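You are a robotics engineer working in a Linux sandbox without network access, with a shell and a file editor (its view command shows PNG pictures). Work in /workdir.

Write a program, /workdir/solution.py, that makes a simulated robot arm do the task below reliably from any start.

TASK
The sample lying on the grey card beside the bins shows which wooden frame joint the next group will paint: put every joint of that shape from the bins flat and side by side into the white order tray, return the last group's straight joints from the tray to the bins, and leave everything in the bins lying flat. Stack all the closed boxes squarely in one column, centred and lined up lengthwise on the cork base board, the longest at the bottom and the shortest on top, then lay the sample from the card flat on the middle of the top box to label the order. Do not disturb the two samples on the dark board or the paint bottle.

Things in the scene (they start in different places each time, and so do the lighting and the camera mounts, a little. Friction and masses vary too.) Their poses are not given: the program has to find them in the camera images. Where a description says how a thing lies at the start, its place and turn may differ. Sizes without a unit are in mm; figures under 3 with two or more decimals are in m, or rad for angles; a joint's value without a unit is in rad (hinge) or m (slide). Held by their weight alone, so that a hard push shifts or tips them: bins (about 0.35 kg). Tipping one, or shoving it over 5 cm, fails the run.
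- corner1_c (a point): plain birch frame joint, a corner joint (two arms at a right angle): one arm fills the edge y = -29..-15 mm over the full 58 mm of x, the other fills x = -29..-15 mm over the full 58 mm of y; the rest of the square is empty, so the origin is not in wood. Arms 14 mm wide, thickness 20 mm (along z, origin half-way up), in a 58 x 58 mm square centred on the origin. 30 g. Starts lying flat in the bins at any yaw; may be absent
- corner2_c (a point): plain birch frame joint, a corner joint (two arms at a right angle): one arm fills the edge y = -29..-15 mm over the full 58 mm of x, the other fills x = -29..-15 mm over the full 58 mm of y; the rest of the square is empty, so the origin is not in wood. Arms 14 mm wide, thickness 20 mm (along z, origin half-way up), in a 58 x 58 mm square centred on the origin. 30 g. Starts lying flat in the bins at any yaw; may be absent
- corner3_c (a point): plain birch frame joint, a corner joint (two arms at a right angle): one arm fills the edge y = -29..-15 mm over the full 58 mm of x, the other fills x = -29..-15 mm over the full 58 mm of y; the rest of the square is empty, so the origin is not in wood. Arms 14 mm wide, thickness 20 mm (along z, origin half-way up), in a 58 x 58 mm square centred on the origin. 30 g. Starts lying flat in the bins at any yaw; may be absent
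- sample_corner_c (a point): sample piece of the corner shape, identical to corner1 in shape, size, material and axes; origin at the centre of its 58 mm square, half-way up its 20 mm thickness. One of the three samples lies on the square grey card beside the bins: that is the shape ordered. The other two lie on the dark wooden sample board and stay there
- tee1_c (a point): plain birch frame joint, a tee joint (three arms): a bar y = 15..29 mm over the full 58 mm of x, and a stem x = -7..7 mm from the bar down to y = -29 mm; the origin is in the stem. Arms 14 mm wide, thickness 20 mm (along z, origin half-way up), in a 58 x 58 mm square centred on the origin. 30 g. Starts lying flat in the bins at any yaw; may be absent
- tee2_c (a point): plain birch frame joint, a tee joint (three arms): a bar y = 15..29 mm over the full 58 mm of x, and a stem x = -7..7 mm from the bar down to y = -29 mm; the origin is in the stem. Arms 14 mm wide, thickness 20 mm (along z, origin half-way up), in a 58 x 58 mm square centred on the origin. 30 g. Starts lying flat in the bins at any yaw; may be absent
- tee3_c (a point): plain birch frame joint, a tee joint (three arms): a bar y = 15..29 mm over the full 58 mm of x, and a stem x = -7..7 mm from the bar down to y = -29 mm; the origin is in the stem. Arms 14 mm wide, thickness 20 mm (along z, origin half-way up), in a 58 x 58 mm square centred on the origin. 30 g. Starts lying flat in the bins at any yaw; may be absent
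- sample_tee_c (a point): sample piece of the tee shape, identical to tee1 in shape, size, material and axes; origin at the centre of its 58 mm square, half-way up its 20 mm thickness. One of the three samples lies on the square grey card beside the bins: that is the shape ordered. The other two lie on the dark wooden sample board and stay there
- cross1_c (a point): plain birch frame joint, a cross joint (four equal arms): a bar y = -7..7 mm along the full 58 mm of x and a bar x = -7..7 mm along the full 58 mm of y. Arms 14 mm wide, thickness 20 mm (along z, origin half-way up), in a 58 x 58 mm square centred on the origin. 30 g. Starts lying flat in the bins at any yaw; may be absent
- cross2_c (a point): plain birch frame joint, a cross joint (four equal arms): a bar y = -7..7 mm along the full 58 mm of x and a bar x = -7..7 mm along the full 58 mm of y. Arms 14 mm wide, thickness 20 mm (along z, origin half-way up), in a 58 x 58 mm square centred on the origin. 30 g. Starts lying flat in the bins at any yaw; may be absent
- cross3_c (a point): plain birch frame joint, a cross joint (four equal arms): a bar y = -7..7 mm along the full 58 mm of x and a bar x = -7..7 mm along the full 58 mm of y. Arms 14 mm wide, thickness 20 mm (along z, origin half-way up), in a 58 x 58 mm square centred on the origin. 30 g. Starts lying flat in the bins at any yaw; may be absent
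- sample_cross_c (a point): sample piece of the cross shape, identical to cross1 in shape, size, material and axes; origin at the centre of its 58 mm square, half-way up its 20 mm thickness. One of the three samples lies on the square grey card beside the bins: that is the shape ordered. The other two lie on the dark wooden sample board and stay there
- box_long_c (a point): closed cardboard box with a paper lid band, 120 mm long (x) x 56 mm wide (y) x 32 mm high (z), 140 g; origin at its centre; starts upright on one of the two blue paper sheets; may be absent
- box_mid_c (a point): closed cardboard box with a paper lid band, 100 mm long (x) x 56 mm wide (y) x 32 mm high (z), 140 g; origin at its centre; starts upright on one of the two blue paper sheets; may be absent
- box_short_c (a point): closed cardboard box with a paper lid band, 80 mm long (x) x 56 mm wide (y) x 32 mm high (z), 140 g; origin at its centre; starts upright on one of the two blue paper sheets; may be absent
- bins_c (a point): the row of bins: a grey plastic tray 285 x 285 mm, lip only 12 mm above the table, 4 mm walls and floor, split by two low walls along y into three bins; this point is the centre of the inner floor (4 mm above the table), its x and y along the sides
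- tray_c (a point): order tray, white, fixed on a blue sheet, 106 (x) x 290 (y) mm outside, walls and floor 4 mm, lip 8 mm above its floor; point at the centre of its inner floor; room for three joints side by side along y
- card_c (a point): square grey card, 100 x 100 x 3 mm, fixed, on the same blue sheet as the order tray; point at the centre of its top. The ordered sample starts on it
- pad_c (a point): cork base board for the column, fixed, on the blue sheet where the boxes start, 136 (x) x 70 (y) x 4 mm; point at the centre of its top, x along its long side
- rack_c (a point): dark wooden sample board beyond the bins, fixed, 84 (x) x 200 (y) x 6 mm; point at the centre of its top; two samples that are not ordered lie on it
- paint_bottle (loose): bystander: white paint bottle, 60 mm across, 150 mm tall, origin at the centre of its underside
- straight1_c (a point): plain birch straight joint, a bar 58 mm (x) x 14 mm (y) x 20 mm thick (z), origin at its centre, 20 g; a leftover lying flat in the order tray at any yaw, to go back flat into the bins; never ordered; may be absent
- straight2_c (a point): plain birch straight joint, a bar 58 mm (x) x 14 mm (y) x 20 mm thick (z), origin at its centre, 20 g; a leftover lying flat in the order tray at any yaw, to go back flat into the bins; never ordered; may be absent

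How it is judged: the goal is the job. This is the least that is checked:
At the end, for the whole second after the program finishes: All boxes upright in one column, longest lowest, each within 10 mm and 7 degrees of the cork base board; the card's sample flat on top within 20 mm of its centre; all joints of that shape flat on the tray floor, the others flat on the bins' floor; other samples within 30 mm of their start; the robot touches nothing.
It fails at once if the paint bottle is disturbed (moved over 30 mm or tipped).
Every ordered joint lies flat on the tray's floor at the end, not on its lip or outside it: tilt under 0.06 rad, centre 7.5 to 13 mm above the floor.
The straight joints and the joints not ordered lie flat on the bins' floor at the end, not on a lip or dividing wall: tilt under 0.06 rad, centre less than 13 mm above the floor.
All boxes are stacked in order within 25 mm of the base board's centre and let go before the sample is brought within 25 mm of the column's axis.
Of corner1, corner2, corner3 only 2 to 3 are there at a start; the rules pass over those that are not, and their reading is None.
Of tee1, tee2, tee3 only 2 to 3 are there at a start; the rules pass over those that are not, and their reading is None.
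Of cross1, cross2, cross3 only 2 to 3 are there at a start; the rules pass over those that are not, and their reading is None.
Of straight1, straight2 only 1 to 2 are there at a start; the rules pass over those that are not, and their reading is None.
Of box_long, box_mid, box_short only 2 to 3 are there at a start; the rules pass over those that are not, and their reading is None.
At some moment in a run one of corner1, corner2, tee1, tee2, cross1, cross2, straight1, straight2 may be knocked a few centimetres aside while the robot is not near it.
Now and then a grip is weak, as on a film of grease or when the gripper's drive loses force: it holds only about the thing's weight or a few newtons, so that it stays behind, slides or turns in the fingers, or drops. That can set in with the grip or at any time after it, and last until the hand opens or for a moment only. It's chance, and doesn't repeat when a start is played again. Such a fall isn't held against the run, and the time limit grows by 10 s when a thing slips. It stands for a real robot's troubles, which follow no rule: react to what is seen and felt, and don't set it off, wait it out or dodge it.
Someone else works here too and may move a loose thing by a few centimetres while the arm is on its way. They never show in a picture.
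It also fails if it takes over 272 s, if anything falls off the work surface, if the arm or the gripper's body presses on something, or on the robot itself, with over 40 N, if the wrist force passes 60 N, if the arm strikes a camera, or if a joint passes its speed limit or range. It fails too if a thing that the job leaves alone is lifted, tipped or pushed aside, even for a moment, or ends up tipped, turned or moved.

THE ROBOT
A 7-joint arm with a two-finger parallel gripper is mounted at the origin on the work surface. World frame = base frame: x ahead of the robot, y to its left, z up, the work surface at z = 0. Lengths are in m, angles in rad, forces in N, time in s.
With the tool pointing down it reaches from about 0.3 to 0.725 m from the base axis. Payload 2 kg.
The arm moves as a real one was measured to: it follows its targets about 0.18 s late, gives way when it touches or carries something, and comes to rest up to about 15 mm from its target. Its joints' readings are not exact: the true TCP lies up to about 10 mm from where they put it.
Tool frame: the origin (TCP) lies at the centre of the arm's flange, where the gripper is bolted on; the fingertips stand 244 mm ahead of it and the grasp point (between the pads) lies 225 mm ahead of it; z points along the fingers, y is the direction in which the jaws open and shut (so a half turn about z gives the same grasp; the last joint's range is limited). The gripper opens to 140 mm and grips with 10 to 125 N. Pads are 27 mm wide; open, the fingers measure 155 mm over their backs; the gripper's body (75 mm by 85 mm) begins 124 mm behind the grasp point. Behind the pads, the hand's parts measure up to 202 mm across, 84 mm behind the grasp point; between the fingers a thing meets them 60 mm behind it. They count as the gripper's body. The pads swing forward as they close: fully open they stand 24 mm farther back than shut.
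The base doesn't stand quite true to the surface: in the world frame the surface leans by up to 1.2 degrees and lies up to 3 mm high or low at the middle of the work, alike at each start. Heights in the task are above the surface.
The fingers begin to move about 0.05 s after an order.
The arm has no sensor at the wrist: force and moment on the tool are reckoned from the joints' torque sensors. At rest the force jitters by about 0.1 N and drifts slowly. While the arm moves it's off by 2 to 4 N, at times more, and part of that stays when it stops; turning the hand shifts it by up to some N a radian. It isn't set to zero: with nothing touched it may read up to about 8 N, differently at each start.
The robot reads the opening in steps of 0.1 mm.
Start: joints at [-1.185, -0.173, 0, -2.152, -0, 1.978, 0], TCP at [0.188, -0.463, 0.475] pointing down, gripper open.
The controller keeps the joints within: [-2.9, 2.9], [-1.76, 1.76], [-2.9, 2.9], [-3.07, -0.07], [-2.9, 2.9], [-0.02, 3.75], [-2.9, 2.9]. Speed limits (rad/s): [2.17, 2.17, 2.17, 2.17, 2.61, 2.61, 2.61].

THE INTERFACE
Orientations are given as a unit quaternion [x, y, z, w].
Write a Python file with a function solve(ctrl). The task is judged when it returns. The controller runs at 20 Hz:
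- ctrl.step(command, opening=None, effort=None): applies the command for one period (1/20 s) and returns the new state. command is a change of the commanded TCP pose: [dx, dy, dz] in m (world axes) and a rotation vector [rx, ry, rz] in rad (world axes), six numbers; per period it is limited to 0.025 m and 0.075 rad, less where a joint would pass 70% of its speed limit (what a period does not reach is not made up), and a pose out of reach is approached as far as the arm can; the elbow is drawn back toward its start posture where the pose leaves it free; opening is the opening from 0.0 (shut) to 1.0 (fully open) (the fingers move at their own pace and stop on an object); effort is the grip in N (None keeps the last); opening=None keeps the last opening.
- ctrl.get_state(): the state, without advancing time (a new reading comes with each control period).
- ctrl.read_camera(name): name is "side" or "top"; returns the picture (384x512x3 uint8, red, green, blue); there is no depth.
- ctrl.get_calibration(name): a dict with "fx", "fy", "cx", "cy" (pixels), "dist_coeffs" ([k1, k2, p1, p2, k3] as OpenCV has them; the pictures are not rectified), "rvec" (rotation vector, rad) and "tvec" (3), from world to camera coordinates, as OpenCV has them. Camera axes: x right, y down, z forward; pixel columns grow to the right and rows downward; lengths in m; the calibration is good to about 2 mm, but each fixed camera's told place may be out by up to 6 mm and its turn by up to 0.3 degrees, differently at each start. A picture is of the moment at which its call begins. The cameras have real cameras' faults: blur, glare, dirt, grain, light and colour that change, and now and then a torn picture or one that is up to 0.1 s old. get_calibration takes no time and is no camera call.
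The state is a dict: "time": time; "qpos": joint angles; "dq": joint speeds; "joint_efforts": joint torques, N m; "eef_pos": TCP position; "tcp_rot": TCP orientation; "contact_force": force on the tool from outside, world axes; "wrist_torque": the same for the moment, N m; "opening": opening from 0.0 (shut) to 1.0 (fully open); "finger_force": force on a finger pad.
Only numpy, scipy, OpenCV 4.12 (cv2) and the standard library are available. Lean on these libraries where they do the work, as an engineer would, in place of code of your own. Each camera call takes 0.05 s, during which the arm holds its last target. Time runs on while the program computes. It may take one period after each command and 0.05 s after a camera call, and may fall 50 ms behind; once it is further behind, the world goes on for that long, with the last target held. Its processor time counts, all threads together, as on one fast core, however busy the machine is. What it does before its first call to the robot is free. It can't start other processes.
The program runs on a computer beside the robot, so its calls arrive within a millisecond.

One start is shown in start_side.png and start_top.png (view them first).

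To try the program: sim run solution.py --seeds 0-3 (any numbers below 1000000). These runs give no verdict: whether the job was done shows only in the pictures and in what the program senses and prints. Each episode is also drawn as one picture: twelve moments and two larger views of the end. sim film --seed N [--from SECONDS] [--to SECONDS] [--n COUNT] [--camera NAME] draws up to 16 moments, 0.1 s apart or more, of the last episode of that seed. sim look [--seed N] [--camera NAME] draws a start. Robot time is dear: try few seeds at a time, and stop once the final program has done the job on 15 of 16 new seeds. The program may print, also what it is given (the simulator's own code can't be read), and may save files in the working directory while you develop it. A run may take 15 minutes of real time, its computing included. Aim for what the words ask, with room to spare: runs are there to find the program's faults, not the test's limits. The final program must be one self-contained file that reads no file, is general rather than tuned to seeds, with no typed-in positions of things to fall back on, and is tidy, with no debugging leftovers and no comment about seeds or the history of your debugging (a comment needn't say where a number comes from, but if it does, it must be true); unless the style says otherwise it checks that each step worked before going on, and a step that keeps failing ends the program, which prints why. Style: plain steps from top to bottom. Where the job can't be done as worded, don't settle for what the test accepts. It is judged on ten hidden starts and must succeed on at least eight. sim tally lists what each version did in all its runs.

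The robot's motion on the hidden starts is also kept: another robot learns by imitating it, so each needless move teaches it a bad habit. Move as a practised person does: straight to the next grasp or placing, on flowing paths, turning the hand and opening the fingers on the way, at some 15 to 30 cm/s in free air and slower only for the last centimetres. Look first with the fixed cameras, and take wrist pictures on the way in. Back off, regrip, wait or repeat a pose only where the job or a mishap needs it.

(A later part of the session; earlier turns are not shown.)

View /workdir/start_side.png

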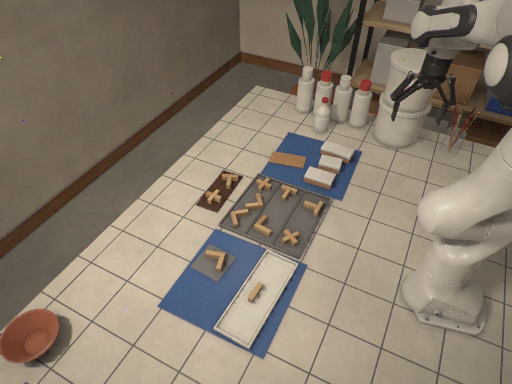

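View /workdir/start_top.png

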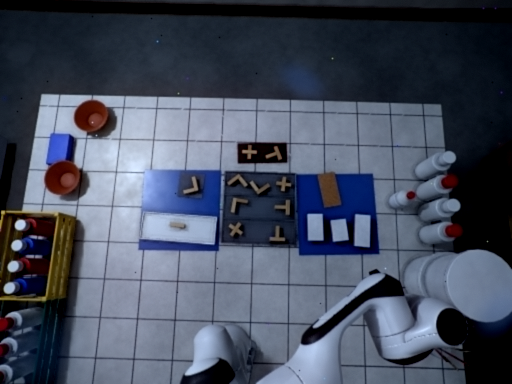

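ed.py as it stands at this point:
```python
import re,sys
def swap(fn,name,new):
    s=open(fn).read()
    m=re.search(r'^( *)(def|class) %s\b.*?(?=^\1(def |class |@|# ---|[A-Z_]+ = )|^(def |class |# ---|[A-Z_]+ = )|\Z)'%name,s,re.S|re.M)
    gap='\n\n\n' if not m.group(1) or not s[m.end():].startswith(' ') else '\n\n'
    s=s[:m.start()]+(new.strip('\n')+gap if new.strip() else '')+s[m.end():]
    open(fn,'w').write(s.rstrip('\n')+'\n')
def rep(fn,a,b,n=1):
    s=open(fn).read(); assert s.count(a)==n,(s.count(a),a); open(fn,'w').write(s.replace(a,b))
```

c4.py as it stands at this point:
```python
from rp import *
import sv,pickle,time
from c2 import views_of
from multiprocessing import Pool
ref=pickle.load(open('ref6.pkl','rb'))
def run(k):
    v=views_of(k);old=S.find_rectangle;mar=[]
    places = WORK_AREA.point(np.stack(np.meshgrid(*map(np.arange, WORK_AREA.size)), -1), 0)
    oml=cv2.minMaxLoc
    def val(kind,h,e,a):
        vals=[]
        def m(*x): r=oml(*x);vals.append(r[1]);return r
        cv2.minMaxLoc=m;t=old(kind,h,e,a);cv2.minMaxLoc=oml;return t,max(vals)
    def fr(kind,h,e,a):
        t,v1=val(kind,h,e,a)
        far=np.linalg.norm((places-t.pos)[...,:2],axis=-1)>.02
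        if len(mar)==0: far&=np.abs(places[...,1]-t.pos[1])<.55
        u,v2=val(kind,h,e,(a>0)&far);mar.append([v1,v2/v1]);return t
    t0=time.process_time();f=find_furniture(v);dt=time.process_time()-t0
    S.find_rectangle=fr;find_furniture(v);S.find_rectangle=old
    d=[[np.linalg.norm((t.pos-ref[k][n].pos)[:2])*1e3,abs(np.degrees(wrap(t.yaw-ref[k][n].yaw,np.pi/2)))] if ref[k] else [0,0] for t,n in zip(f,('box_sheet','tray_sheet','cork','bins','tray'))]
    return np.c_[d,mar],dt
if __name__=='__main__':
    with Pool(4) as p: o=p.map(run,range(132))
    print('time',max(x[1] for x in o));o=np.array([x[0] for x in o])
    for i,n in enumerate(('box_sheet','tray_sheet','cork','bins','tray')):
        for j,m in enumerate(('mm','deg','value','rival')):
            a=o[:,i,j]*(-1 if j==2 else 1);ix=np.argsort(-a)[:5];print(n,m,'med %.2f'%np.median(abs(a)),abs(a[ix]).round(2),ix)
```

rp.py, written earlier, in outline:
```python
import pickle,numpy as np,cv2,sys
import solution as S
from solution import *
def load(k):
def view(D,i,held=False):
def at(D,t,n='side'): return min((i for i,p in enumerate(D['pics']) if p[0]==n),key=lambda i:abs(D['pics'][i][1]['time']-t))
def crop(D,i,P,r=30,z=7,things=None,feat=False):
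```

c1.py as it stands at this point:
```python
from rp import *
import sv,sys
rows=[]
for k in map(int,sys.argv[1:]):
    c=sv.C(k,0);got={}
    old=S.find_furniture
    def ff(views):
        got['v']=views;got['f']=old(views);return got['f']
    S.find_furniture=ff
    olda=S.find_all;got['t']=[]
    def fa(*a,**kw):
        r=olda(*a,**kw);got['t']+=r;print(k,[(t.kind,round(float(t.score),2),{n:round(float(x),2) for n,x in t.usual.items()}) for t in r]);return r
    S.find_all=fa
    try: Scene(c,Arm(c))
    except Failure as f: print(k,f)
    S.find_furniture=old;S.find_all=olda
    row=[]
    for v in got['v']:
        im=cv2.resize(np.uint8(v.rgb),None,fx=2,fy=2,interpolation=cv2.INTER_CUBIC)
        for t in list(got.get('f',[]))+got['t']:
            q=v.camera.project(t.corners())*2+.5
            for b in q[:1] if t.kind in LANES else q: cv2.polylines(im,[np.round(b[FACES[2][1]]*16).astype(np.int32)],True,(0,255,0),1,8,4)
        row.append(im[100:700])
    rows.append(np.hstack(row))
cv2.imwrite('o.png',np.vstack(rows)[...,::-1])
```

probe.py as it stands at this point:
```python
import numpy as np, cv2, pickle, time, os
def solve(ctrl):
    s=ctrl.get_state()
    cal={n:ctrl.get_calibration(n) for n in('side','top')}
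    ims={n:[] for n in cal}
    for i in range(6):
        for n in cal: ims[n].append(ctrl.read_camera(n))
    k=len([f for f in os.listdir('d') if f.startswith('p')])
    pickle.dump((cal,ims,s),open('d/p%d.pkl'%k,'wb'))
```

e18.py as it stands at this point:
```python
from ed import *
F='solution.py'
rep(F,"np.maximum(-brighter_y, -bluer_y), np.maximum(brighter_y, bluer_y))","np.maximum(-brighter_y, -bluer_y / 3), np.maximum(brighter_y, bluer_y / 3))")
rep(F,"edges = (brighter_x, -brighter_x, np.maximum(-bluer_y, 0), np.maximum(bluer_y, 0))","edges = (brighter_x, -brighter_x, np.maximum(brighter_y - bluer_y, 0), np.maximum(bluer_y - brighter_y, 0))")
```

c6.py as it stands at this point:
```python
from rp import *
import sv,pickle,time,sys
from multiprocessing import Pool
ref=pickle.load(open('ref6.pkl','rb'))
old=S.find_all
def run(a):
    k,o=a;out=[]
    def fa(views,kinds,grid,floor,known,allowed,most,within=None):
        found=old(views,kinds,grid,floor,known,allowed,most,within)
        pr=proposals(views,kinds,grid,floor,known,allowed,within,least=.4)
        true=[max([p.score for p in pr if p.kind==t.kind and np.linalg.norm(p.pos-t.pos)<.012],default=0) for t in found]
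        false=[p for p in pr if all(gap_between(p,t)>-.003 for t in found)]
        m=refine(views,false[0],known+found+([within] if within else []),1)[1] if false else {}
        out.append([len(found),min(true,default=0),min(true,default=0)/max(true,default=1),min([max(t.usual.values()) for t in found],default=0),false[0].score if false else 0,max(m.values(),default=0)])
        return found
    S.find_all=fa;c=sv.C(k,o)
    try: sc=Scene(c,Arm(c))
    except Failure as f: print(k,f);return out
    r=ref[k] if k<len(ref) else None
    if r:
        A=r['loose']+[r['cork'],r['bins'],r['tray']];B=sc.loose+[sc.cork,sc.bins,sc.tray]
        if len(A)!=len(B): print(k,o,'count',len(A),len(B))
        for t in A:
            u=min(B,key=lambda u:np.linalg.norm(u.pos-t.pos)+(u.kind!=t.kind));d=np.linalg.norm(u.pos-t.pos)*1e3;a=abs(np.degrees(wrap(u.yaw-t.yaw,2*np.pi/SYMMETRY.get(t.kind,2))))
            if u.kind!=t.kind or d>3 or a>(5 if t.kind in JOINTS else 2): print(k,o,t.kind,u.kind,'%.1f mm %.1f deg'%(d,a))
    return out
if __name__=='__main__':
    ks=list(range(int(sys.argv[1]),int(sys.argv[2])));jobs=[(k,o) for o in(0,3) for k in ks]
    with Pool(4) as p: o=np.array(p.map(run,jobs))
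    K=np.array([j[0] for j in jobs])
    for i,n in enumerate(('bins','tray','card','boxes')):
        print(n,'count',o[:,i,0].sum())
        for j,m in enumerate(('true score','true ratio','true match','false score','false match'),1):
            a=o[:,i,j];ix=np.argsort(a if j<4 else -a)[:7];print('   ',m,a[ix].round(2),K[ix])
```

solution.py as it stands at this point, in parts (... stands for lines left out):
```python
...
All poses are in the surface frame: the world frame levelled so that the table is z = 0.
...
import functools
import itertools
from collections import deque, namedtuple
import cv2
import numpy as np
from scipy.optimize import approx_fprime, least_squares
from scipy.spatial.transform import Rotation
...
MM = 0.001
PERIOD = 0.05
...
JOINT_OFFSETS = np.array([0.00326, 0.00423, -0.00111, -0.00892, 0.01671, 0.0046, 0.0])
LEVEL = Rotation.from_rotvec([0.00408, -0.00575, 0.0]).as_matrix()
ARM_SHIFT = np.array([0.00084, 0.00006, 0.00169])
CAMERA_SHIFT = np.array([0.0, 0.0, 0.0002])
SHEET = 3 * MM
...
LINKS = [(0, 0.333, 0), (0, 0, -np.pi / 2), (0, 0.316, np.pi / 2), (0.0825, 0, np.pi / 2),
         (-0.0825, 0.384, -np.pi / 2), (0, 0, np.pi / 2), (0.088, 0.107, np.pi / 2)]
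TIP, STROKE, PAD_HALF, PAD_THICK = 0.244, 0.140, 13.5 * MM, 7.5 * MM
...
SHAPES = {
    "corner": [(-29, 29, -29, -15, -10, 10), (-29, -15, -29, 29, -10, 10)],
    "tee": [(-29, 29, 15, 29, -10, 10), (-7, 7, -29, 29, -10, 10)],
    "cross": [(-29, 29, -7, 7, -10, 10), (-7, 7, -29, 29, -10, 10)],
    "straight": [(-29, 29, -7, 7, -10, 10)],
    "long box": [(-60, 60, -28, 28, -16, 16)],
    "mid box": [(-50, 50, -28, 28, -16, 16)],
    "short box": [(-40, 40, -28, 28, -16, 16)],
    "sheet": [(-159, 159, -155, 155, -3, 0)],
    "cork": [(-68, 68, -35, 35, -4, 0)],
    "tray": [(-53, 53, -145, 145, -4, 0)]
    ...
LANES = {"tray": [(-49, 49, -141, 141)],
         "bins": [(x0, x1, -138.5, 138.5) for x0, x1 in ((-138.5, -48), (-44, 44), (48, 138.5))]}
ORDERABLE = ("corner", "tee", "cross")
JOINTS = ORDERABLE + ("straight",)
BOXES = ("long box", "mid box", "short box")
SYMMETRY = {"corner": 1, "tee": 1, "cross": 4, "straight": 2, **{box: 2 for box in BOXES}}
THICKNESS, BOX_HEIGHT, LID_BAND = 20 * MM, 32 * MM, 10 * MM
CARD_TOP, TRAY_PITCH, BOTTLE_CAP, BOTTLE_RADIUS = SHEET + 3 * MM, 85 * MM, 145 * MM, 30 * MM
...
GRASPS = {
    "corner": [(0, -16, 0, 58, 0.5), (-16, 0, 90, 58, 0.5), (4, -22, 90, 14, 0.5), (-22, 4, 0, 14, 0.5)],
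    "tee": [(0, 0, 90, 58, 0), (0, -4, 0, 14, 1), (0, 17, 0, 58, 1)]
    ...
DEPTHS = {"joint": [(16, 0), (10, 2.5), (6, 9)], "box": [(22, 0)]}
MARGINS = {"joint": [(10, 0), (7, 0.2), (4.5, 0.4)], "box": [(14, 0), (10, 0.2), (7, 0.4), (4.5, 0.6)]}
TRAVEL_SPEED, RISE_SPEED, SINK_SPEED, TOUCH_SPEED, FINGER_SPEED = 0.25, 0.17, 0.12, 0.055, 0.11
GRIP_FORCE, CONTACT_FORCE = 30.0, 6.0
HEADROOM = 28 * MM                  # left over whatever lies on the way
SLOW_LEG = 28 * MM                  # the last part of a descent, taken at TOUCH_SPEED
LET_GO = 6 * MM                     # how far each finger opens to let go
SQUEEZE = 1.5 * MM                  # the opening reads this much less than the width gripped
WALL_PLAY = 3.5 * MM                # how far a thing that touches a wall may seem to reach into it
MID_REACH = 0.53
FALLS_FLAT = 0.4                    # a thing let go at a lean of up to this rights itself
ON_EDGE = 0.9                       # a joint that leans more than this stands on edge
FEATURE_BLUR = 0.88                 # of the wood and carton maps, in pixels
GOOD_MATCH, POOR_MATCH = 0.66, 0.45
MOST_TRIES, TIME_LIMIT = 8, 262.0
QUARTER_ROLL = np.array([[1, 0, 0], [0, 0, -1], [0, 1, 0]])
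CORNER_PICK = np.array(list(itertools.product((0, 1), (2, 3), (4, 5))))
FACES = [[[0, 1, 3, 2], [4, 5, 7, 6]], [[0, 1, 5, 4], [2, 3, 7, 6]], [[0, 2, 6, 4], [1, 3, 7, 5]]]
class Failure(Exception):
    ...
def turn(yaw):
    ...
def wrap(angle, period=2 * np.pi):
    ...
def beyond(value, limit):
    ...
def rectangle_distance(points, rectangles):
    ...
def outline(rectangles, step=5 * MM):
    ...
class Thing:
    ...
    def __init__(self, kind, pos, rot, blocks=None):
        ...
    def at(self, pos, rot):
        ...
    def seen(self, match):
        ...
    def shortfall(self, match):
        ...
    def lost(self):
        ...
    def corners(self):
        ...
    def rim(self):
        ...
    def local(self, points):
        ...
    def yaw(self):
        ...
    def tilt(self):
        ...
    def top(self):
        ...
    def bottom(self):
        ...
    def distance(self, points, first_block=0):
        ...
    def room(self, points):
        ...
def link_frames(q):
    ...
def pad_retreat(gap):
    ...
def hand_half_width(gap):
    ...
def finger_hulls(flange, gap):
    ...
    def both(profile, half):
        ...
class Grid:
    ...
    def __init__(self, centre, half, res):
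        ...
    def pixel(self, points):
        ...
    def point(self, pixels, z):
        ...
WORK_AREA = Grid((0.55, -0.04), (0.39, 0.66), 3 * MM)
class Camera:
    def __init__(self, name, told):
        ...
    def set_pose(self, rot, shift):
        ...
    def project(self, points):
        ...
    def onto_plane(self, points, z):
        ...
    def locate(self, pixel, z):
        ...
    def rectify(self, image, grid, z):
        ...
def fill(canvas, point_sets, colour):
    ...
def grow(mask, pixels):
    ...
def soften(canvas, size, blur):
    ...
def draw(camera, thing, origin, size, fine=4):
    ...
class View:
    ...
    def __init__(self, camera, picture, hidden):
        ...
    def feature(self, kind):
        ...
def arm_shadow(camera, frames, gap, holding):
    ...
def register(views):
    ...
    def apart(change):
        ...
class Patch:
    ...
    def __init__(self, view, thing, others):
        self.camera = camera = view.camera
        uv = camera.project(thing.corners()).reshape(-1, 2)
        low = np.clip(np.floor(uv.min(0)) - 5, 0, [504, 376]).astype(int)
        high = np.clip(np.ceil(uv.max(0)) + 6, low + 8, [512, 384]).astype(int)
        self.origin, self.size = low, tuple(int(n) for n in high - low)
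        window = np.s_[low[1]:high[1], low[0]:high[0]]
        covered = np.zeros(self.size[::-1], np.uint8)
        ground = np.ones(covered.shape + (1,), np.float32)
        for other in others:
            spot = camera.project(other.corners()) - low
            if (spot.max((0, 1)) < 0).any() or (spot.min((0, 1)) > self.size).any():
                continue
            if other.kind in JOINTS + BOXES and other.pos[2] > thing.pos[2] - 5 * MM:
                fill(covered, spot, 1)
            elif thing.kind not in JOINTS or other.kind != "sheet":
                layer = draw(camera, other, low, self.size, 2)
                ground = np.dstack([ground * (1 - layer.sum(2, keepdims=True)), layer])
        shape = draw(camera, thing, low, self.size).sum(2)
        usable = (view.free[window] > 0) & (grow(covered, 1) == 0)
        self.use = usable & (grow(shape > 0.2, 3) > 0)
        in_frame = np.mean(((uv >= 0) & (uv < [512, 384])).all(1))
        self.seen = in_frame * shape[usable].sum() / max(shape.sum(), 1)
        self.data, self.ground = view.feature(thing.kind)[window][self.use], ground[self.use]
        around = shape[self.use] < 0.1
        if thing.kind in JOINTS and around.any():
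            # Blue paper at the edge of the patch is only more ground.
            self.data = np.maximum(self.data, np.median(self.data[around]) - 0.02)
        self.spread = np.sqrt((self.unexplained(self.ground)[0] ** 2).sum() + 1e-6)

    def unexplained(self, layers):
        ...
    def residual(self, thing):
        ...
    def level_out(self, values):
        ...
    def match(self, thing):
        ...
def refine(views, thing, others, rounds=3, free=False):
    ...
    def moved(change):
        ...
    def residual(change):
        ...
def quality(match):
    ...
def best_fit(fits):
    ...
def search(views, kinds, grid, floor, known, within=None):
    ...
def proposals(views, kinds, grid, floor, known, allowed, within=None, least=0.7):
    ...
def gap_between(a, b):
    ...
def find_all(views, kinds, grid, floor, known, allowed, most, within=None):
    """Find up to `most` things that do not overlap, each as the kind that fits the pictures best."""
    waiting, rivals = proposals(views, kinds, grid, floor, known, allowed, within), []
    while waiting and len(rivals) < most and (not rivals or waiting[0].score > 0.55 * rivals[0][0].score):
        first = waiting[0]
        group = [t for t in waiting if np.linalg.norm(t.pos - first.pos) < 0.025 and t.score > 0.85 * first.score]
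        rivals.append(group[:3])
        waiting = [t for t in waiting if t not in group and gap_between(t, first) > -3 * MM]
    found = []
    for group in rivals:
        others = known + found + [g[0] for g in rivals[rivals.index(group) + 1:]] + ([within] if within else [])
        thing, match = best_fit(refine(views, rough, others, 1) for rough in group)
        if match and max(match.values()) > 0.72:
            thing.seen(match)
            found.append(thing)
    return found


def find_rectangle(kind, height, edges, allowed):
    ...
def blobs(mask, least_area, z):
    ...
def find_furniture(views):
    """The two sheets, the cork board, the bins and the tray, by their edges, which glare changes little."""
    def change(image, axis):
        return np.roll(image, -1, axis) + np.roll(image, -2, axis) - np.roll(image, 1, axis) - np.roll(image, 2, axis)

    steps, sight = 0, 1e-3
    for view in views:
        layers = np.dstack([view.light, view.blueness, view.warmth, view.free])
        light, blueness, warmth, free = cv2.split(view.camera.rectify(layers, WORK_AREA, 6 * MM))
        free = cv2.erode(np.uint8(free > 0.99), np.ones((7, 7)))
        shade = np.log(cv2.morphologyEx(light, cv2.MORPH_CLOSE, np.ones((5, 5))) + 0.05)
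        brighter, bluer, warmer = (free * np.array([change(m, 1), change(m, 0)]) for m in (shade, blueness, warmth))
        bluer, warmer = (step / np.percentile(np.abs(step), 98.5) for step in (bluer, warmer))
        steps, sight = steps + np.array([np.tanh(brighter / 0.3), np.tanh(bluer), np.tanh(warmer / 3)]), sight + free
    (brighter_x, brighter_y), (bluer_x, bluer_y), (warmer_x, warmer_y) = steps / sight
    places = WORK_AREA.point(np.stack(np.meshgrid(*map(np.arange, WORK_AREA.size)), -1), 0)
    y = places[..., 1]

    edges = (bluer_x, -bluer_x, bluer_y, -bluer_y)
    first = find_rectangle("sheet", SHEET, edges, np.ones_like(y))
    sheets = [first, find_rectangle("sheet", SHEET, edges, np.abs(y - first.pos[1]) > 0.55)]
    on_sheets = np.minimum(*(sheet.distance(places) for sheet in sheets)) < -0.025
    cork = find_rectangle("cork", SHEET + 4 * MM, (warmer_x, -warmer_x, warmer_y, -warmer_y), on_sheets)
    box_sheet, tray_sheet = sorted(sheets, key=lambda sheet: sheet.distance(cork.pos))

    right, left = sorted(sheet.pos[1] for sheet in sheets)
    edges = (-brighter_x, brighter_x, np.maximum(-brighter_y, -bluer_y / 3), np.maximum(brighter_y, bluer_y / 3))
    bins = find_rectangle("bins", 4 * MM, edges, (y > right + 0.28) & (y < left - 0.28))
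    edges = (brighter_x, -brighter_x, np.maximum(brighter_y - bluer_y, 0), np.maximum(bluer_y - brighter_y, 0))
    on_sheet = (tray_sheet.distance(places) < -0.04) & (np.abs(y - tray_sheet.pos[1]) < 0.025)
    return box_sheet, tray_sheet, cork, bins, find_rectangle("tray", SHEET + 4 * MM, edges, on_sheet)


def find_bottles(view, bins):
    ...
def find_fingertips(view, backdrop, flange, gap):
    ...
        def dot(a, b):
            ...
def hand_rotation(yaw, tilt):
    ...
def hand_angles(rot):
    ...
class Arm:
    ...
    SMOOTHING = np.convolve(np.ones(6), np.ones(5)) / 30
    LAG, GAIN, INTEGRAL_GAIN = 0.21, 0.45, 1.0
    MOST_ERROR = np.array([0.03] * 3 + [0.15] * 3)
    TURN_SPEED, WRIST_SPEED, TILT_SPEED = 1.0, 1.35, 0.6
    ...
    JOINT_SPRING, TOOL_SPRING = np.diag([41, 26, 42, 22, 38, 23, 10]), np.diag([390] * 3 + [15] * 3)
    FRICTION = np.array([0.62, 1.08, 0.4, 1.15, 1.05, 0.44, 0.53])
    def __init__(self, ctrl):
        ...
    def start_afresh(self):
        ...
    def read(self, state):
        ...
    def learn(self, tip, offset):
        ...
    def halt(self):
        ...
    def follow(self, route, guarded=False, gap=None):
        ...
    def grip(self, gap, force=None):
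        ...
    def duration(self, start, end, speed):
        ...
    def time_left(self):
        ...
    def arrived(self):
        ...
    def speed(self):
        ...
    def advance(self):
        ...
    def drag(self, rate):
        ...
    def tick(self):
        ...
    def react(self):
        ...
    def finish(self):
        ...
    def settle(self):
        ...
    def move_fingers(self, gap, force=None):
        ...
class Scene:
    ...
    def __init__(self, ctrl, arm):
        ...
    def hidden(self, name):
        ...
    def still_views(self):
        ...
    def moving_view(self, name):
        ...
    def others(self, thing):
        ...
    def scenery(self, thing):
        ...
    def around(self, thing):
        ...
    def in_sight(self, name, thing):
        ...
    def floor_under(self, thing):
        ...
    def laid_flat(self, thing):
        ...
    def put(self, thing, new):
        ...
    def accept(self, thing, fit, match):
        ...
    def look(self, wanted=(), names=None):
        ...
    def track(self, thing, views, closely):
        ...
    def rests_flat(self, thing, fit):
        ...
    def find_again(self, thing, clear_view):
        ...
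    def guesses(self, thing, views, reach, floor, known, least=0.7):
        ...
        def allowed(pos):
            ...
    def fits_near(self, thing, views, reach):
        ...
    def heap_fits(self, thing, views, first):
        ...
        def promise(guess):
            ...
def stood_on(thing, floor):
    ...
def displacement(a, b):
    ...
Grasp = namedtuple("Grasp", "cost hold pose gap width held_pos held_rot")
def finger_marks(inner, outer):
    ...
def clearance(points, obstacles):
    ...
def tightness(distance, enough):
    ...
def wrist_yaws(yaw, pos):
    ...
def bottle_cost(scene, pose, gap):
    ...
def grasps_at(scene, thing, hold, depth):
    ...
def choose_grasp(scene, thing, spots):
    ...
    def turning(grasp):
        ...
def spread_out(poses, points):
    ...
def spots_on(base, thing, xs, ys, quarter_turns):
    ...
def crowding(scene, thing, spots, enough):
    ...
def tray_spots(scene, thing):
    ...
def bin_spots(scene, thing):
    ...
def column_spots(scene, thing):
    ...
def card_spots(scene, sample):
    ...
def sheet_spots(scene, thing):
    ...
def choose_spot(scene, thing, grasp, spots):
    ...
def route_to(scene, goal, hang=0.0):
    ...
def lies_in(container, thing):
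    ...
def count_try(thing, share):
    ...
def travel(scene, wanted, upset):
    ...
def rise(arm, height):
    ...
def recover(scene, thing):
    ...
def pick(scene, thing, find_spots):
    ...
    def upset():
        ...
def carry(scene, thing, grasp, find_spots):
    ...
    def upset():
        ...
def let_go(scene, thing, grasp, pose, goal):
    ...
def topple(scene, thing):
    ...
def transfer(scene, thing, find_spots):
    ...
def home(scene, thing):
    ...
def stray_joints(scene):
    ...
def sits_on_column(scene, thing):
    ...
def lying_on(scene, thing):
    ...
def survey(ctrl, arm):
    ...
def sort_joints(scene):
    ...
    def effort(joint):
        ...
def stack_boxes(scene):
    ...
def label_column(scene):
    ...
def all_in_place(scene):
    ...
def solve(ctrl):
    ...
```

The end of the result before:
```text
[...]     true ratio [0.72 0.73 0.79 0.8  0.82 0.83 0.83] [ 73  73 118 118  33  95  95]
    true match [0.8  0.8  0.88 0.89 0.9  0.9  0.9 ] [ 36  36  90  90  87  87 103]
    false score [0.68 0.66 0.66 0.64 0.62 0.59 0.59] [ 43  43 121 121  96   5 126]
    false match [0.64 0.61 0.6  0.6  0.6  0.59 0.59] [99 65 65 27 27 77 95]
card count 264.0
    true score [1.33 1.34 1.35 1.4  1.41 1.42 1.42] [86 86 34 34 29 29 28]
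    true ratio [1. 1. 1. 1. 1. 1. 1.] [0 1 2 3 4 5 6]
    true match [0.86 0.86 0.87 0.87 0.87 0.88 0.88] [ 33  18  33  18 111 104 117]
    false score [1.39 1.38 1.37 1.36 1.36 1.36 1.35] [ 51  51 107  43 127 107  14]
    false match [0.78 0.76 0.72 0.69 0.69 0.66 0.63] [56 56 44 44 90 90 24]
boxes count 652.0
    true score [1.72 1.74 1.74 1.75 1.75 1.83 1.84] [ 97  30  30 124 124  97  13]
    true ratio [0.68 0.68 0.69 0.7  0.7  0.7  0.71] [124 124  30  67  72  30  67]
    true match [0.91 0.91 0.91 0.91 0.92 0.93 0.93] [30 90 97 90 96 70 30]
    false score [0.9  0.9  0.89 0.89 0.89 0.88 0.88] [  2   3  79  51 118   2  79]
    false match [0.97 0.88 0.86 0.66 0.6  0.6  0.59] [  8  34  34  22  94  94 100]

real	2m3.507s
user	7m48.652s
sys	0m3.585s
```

```bash
cd /workdir && export OPENBLAS_NUM_THREADS=1 && cat > e19.py <<'E'
from ed import *
F='solution.py'
rep(F,"edges = (brighter_x, -brighter_x, np.maximum(brighter_y - bluer_y, 0), np.maximum(bluer_y - brighter_y, 0))","edges = (brighter_x, -brighter_x, np.maximum(-bluer_y, 0), np.maximum(bluer_y, 0))")
rep(F,"tray_sheet.pos[1]) < 0.025)","tray_sheet.pos[1]) < 0.018)")
E
python3 e19.py; python3 c4.py | tail -4; python3 - <<'E'
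import pickle,numpy as np
from rp import *
r=[x for x in pickle.load(open('ref6.pkl','rb')) if x]
E
python3 c1.py 93 116 36 >/dev/null; cp o.png o1.png; python3 c1.py 93 116 36 87 59
```

View /workdir/o1.png

```text
tray mm med 3.22 [8.24 6.51 6.31 5.72 5.63] [ 60 105 112 115  77]
tray deg med 0.44 [1.33 1.22 1.2  1.06 1.06] [ 48  73 126  51  22]
tray value med 3.43 [2.78 2.79 2.8  2.89 2.92] [32 38 69 60 54]
tray rival med 0.44 [0.95 0.93 0.87 0.86 0.86] [ 51  60  52  16 129]
93 [('corner', 0.0, {'side': 0.94, 'top': 0.75}), ('tee', 0.0, {'side': 0.98, 'top': 0.75}), ('tee', 0.0, {'side': 0.97, 'top': 0.8}), ('cross', 0.0, {'side': 0.98, 'top': 0.79}), ('corner', 0.0, {'side': 0.95, 'top': 0.76}), ('cross', 0.0, {'side': 0.98, 'top': 0.76}), ('corner', 0.0, {'side': 0.77, 'top': 0.76}), ('cross', 0.0, {'side': 0.9, 'top': 0.79}), ('tee', 0.0, {'side': 0.91, 'top': 0.75})]
93 [('straight', 0.0, {'side': 0.92, 'top': 0.92}), ('straight', 0.0, {'side': 0.95, 'top': 0.91})]
93 [('tee', 0.0, {'side': 0.98, 'top': 0.78})]
93 [('long box', 0.0, {'side': 0.99, 'top': 0.97}), ('short box', 0.0, {'side': 0.98, 'top': 0.98}), ('mid box', 0.0, {'side': 0.99, 'top': 0.98})]
116 [('corner', 0.0, {'side': 0.98, 'top': 0.78}), ('cross', 0.0, {'side': 0.97, 'top': 0.93}), ('tee', 0.0, {'side': 0.98, 'top': 0.84}), ('tee', 0.0, {'side': 0.98, 'top': 0.86}), ('corner', 0.0, {'side': 0.96, 'top': 0.93}), ('cross', 0.0, {'side': 0.97, 'top': 0.93}), ('tee', 0.0, {'side': 0.81, 'top': 0.87})]
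116 [('straight', 0.0, {'side': 0.96, 'top': 0.92}), ('straight', 0.0, {'side': 0.93, 'top': 0.87})]
116 [('tee', 0.0, {'side': 0.96, 'top': 0.9})]
116 [('long box', 0.0, {'side': 0.99, 'top': 0.95}), ('short box', 0.0, {'side': 0.99, 'top': 0.96})]
36 [('tee', 0.0, {'side': 0.95, 'top': 0.91}), ('corner', 0.0, {'side': 0.93, 'top': 0.81}), ('tee', 0.0, {'side': 0.93, 'top': 0.88}), ('corner', 0.0, {'side': 0.88, 'top': 0.82}), ('tee', 0.0, {'side': 0.88, 'top': 0.87}), ('cross', 0.0, {'side': 0.95, 'top': 0.93}), ('cross', 0.0, {'side': 0.92, 'top': 0.89})]
36 [('straight', 0.0, {'side': 0.96, 'top': 0.86}), ('straight', 0.0, {'side': 0.77, 'top': 0.8})]
36 [('corner', 0.0, {'side': 0.96, 'top': 0.89})]
36 [('mid box', 0.0, {'side': 0.97, 'top': 0.86}), ('short box', 0.0, {'side': 0.96, 'top': 0.95})]
87 [('tee', 0.0, {'side': 0.95, 'top': 0.78}), ('tee', 0.0, {'side': 0.97, 'top': 0.75}), ('corner', 0.0, {'side': 0.95, 'top': 0.78}), ('tee', 0.0, {'side': 0.93, 'top': 0.8}), ('corner', 0.0, {'side': 0.95, 'top': 0.82}), ('cross', 0.0, {'side': 0.98, 'top': 0.81}), ('cross', 0.0, {'side': 0.97, 'top': 0.81})]
87 [('straight', 0.0, {'side': 0.9, 'top': 0.88})]
87 [('cross', 0.0, {'side': 0.94, 'top': 0.81})]
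87 [('long box', 0.0, {'side': 0.98, 'top': 0.96}), ('short box', 0.0, {'side': 0.98, 'top': 0.96})]
59 [('corner', 0.0, {'side': 0.97, 'top': 0.88}), ('corner', 0.0, {'side': 0.95, 'top': 0.85}), ('tee', 0.0, {'side': 0.93, 'top': 0.86}), ('cross', 0.0, {'side': 0.97, 'top': 0.86}), ('cross', 0.0, {'side': 0.93, 'top': 0.88}), ('tee', 0.0, {'side': 0.9, 'top': 0.9}), ('cross', 0.0, {'side': 0.75, 'top': 0.89})]
59 [('straight', 0.0, {'side': 0.96, 'top': 0.9}), ('straight', 0.0, {'side': 0.96, 'top': 0.93})]
59 [('tee', 0.0, {'side': 0.96, 'top': 0.82})]
59 [('long box', 0.0, {'side': 0.97, 'top': 0.97}), ('mid box', 0.0, {'side': 0.97, 'top': 0.99})]
```

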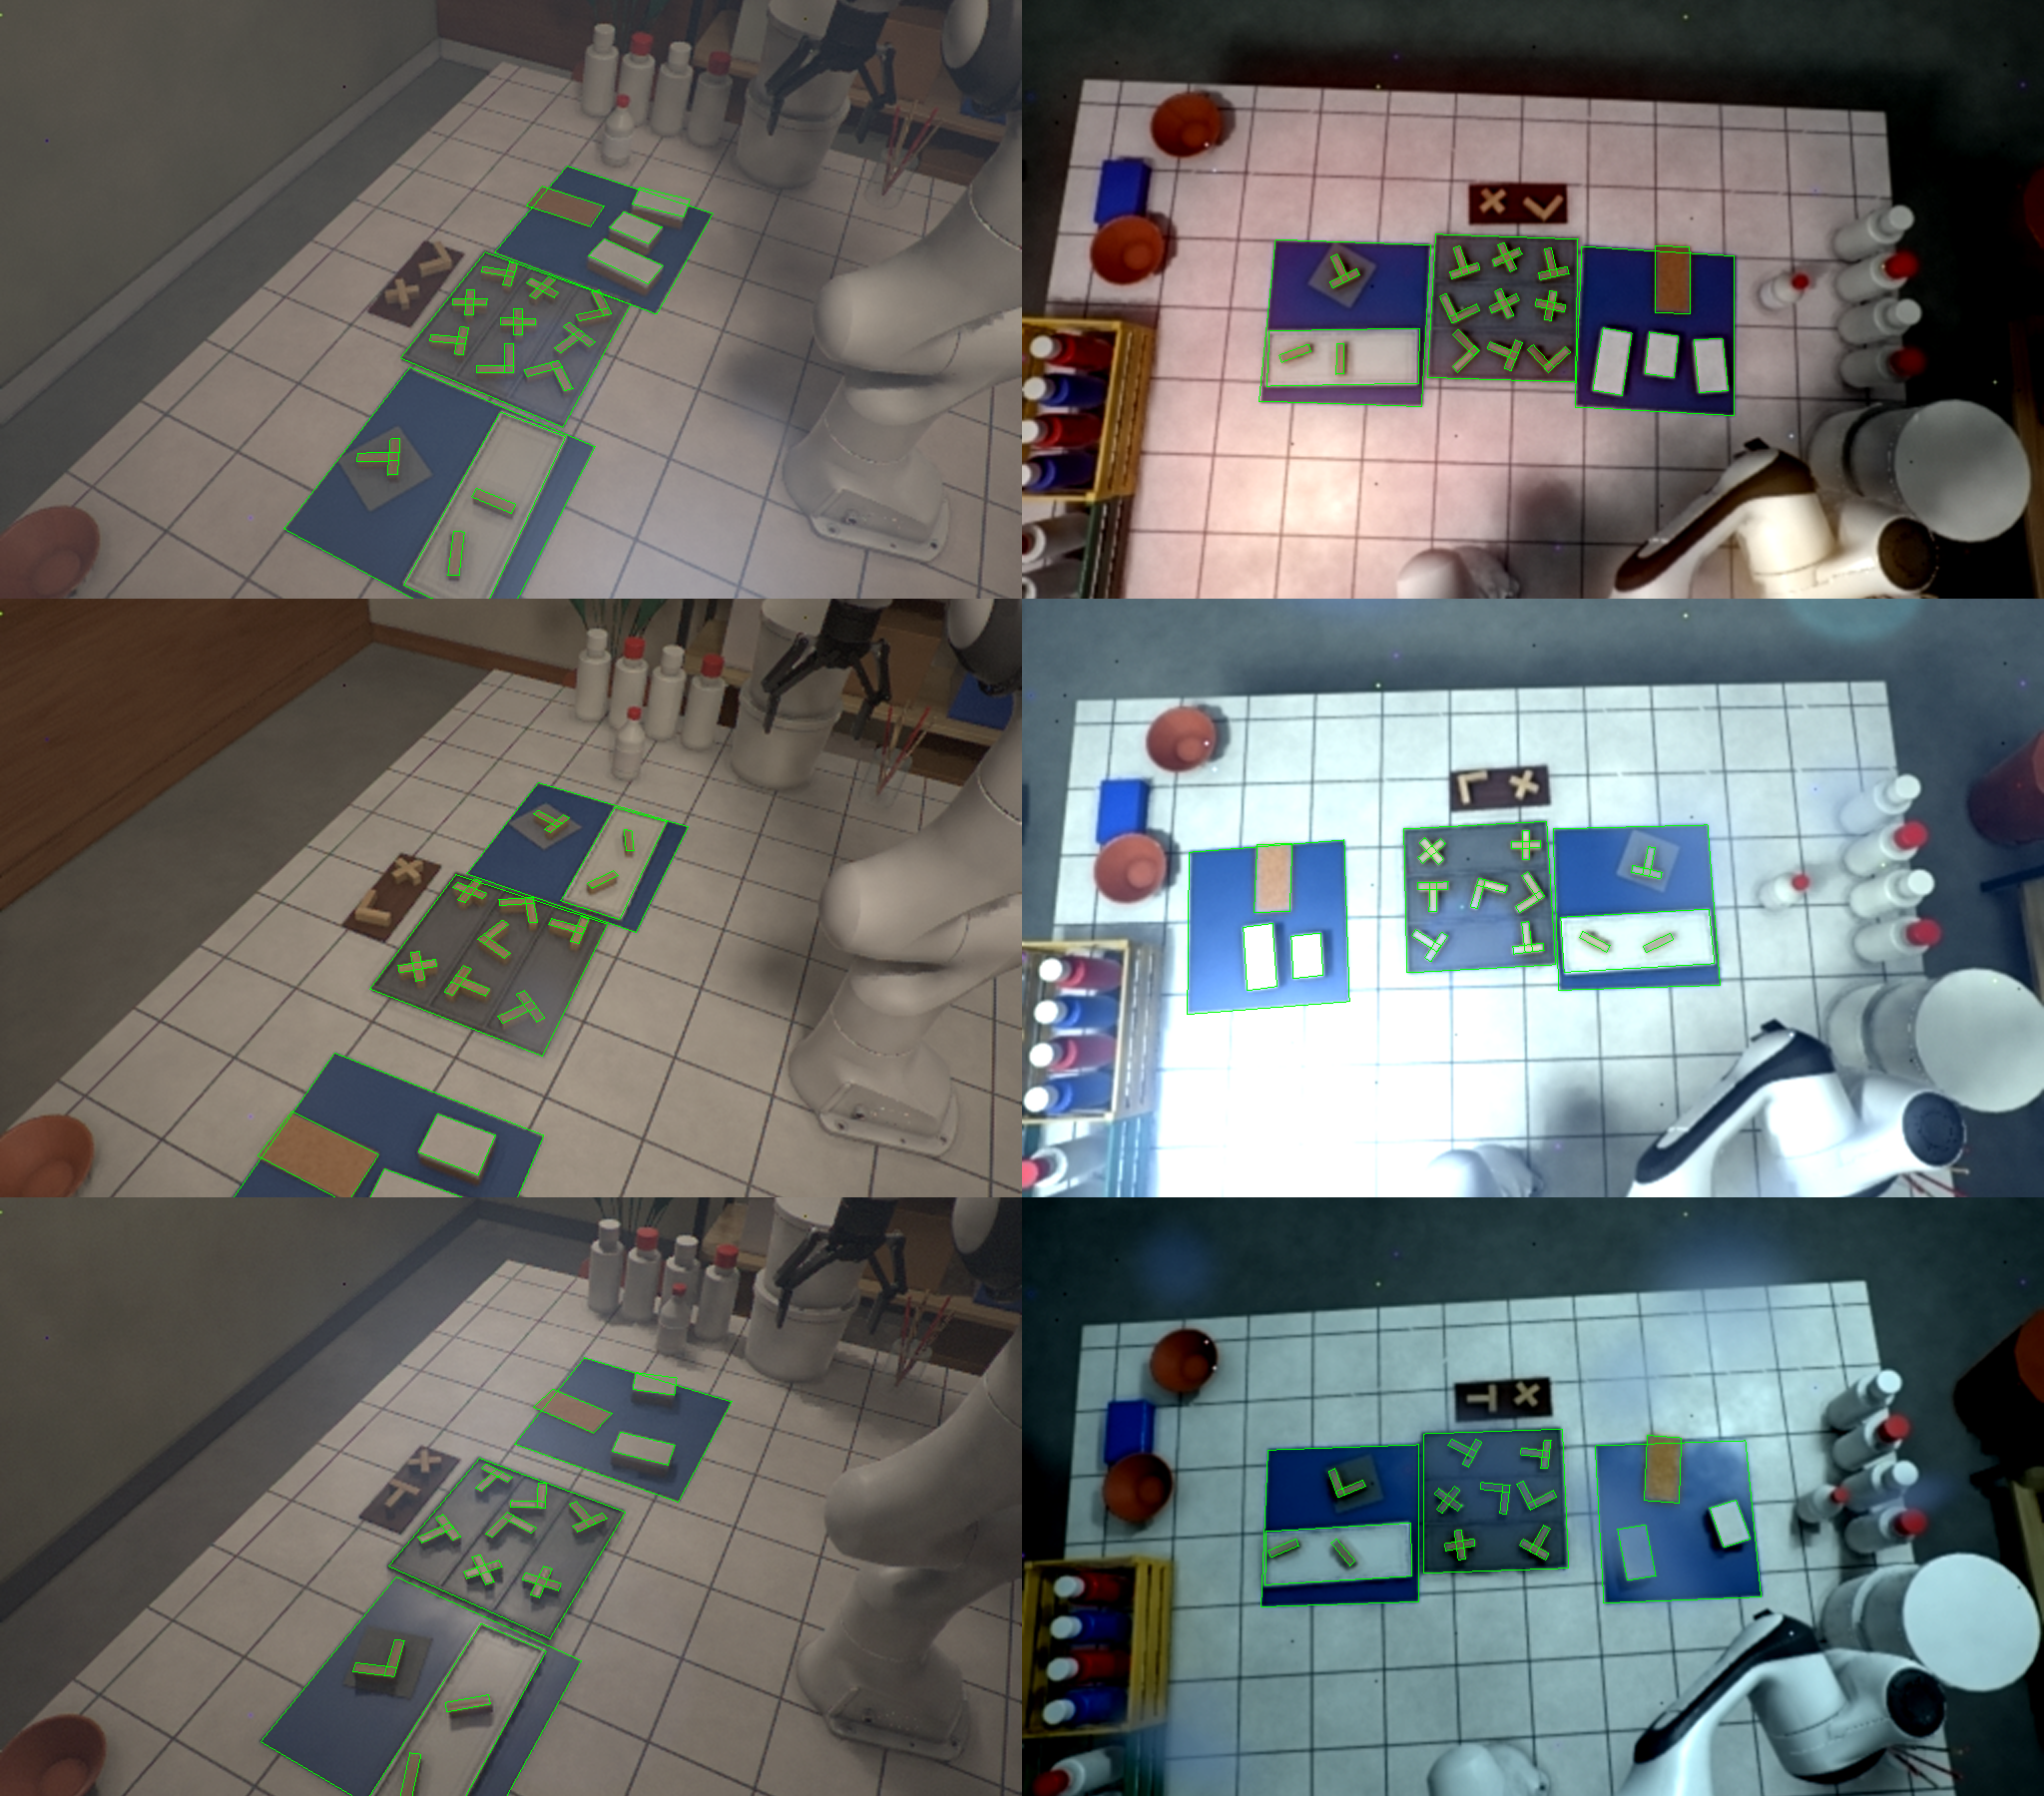

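```bash
cd /workdir && export OPENBLAS_NUM_THREADS=1 && cat > e20.py <<'E'
from ed import *
F='solution.py'
rep(F,"np.median(self.data[around]) - 0.02)","np.percentile(self.data[around], 65) - 0.02)")
rep(F,"if match and max(match.values()) > 0.72:","if group[0].score * max(match.values(), default=0) > 0.66:")
rep('c6.py',"min([max(t.usual.values()) for t in found],default=0),false[0].score if false else 0,max(m.values(),default=0)])","min([max(t.usual.values())*s for t,s in zip(found,true)],default=0),false[0].score/max(true) if false else 0,false[0].score*max(m.values(),default=0) if false else 0,np.mean([list(t.usual.values()) for t in found])])")
rep('c6.py',"'true match','false score','false match'","'true prod','false ratio','false prod'")
rep('c6.py',"print(n,'count',o[:,i,0].sum())","print(n,'count',o[:,i,0].sum(),'mean match',o[:,i,6].mean())")
E
python3 e20.py; (sim run probe.py --seeds 132-179 | tail -1); ls d | grep -c '^p'; python3 c6.py 0 180
```

```text
48 run
180
93 3 count 17 18
116 0 count 14 15
122 0 tray tray 3.4 mm 0.1 deg
116 3 count 14 15
66 0 short box short box 0.7 mm 2.3 deg
93 0 count 17 18
bins count 2698.0 mean match 0.9278803144284062
    true score [1.19 1.21 1.32 1.34 1.34 1.35 1.37] [ 36  36  59 178  59 178 168]
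    true ratio [0.69 0.71 0.71 0.72 0.72 0.72 0.73] [ 59  36  15  15  59  36 153]
    true prod [1.1  1.12 1.16 1.17 1.19 1.2  1.26] [ 36  36 178 178  59  59  93]
    false ratio [0.46 0.46 0.43 0.42 0.38 0.37 0.34] [103 103   4   4 105 105  36]
    false prod [0.52 0.51 0.46 0.46 0.37 0.33 0.29] [  4   4 105 105 103 103 148]
tray count 536.0 mean match 0.9197206173828472
    true score [1.04 1.05 1.06 1.06 1.07 1.09 1.12] [ 73  73 154 154  36  36   5]
    true ratio [0.72 0.73 0.79 0.81 0.82 0.83 0.83] [ 73  73 118 118  33  95 179]
    true prod [0.86 0.87 1.03 1.03 1.04 1.04 1.07] [ 36  36 154  73 154  73  90]
    false ratio [0.5  0.49 0.48 0.47 0.47 0.44 0.43] [  5  51   5  51  90 121 121]
    false prod [0.41 0.37 0.37 0.35 0.34 0.33 0.33] [ 43 133 133  43 150  99 121]
card count 360.0 mean match 0.9196895220405243
    true score [1.33 1.34 1.35 1.4  1.41 1.42 1.42] [86 86 34 34 29 29 28]
    true ratio [1. 1. 1. 1. 1. 1. 1.] [0 1 2 3 4 5 6]
    true prod [1.23 1.24 1.29 1.32 1.32 1.32 1.34] [86 86 34 69 28 69 34]
    false ratio [0.84 0.83 0.82 0.82 0.81 0.81 0.75] [14 51 51 23 23 14 43]
    false prod [0.99 0.97 0.9  0.87 0.86 0.84 0.82] [ 56  56  90 133 133  90 145]
boxes count 894.0 mean match 0.9541395544651691
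    true score [1.55 1.57 1.72 1.74 1.74 1.75 1.75] [168 168  97  30  30 124 124]
    true ratio [0.67 0.68 0.68 0.68 0.69 0.69 0.69] [175 124 175 124 154 154  30]
    true prod [1.43 1.45 1.57 1.68 1.68 1.69 1.72] [168 168  97  30 124 124  30]
    false ratio [0.39 0.37 0.37 0.36 0.36 0.36 0.35] [  3  74   3  70 168 132  74]
    false prod [0.56 0.55 0.5  0.49 0.48 0.47 0.46] [158 158   8  34  22  34 148]
```

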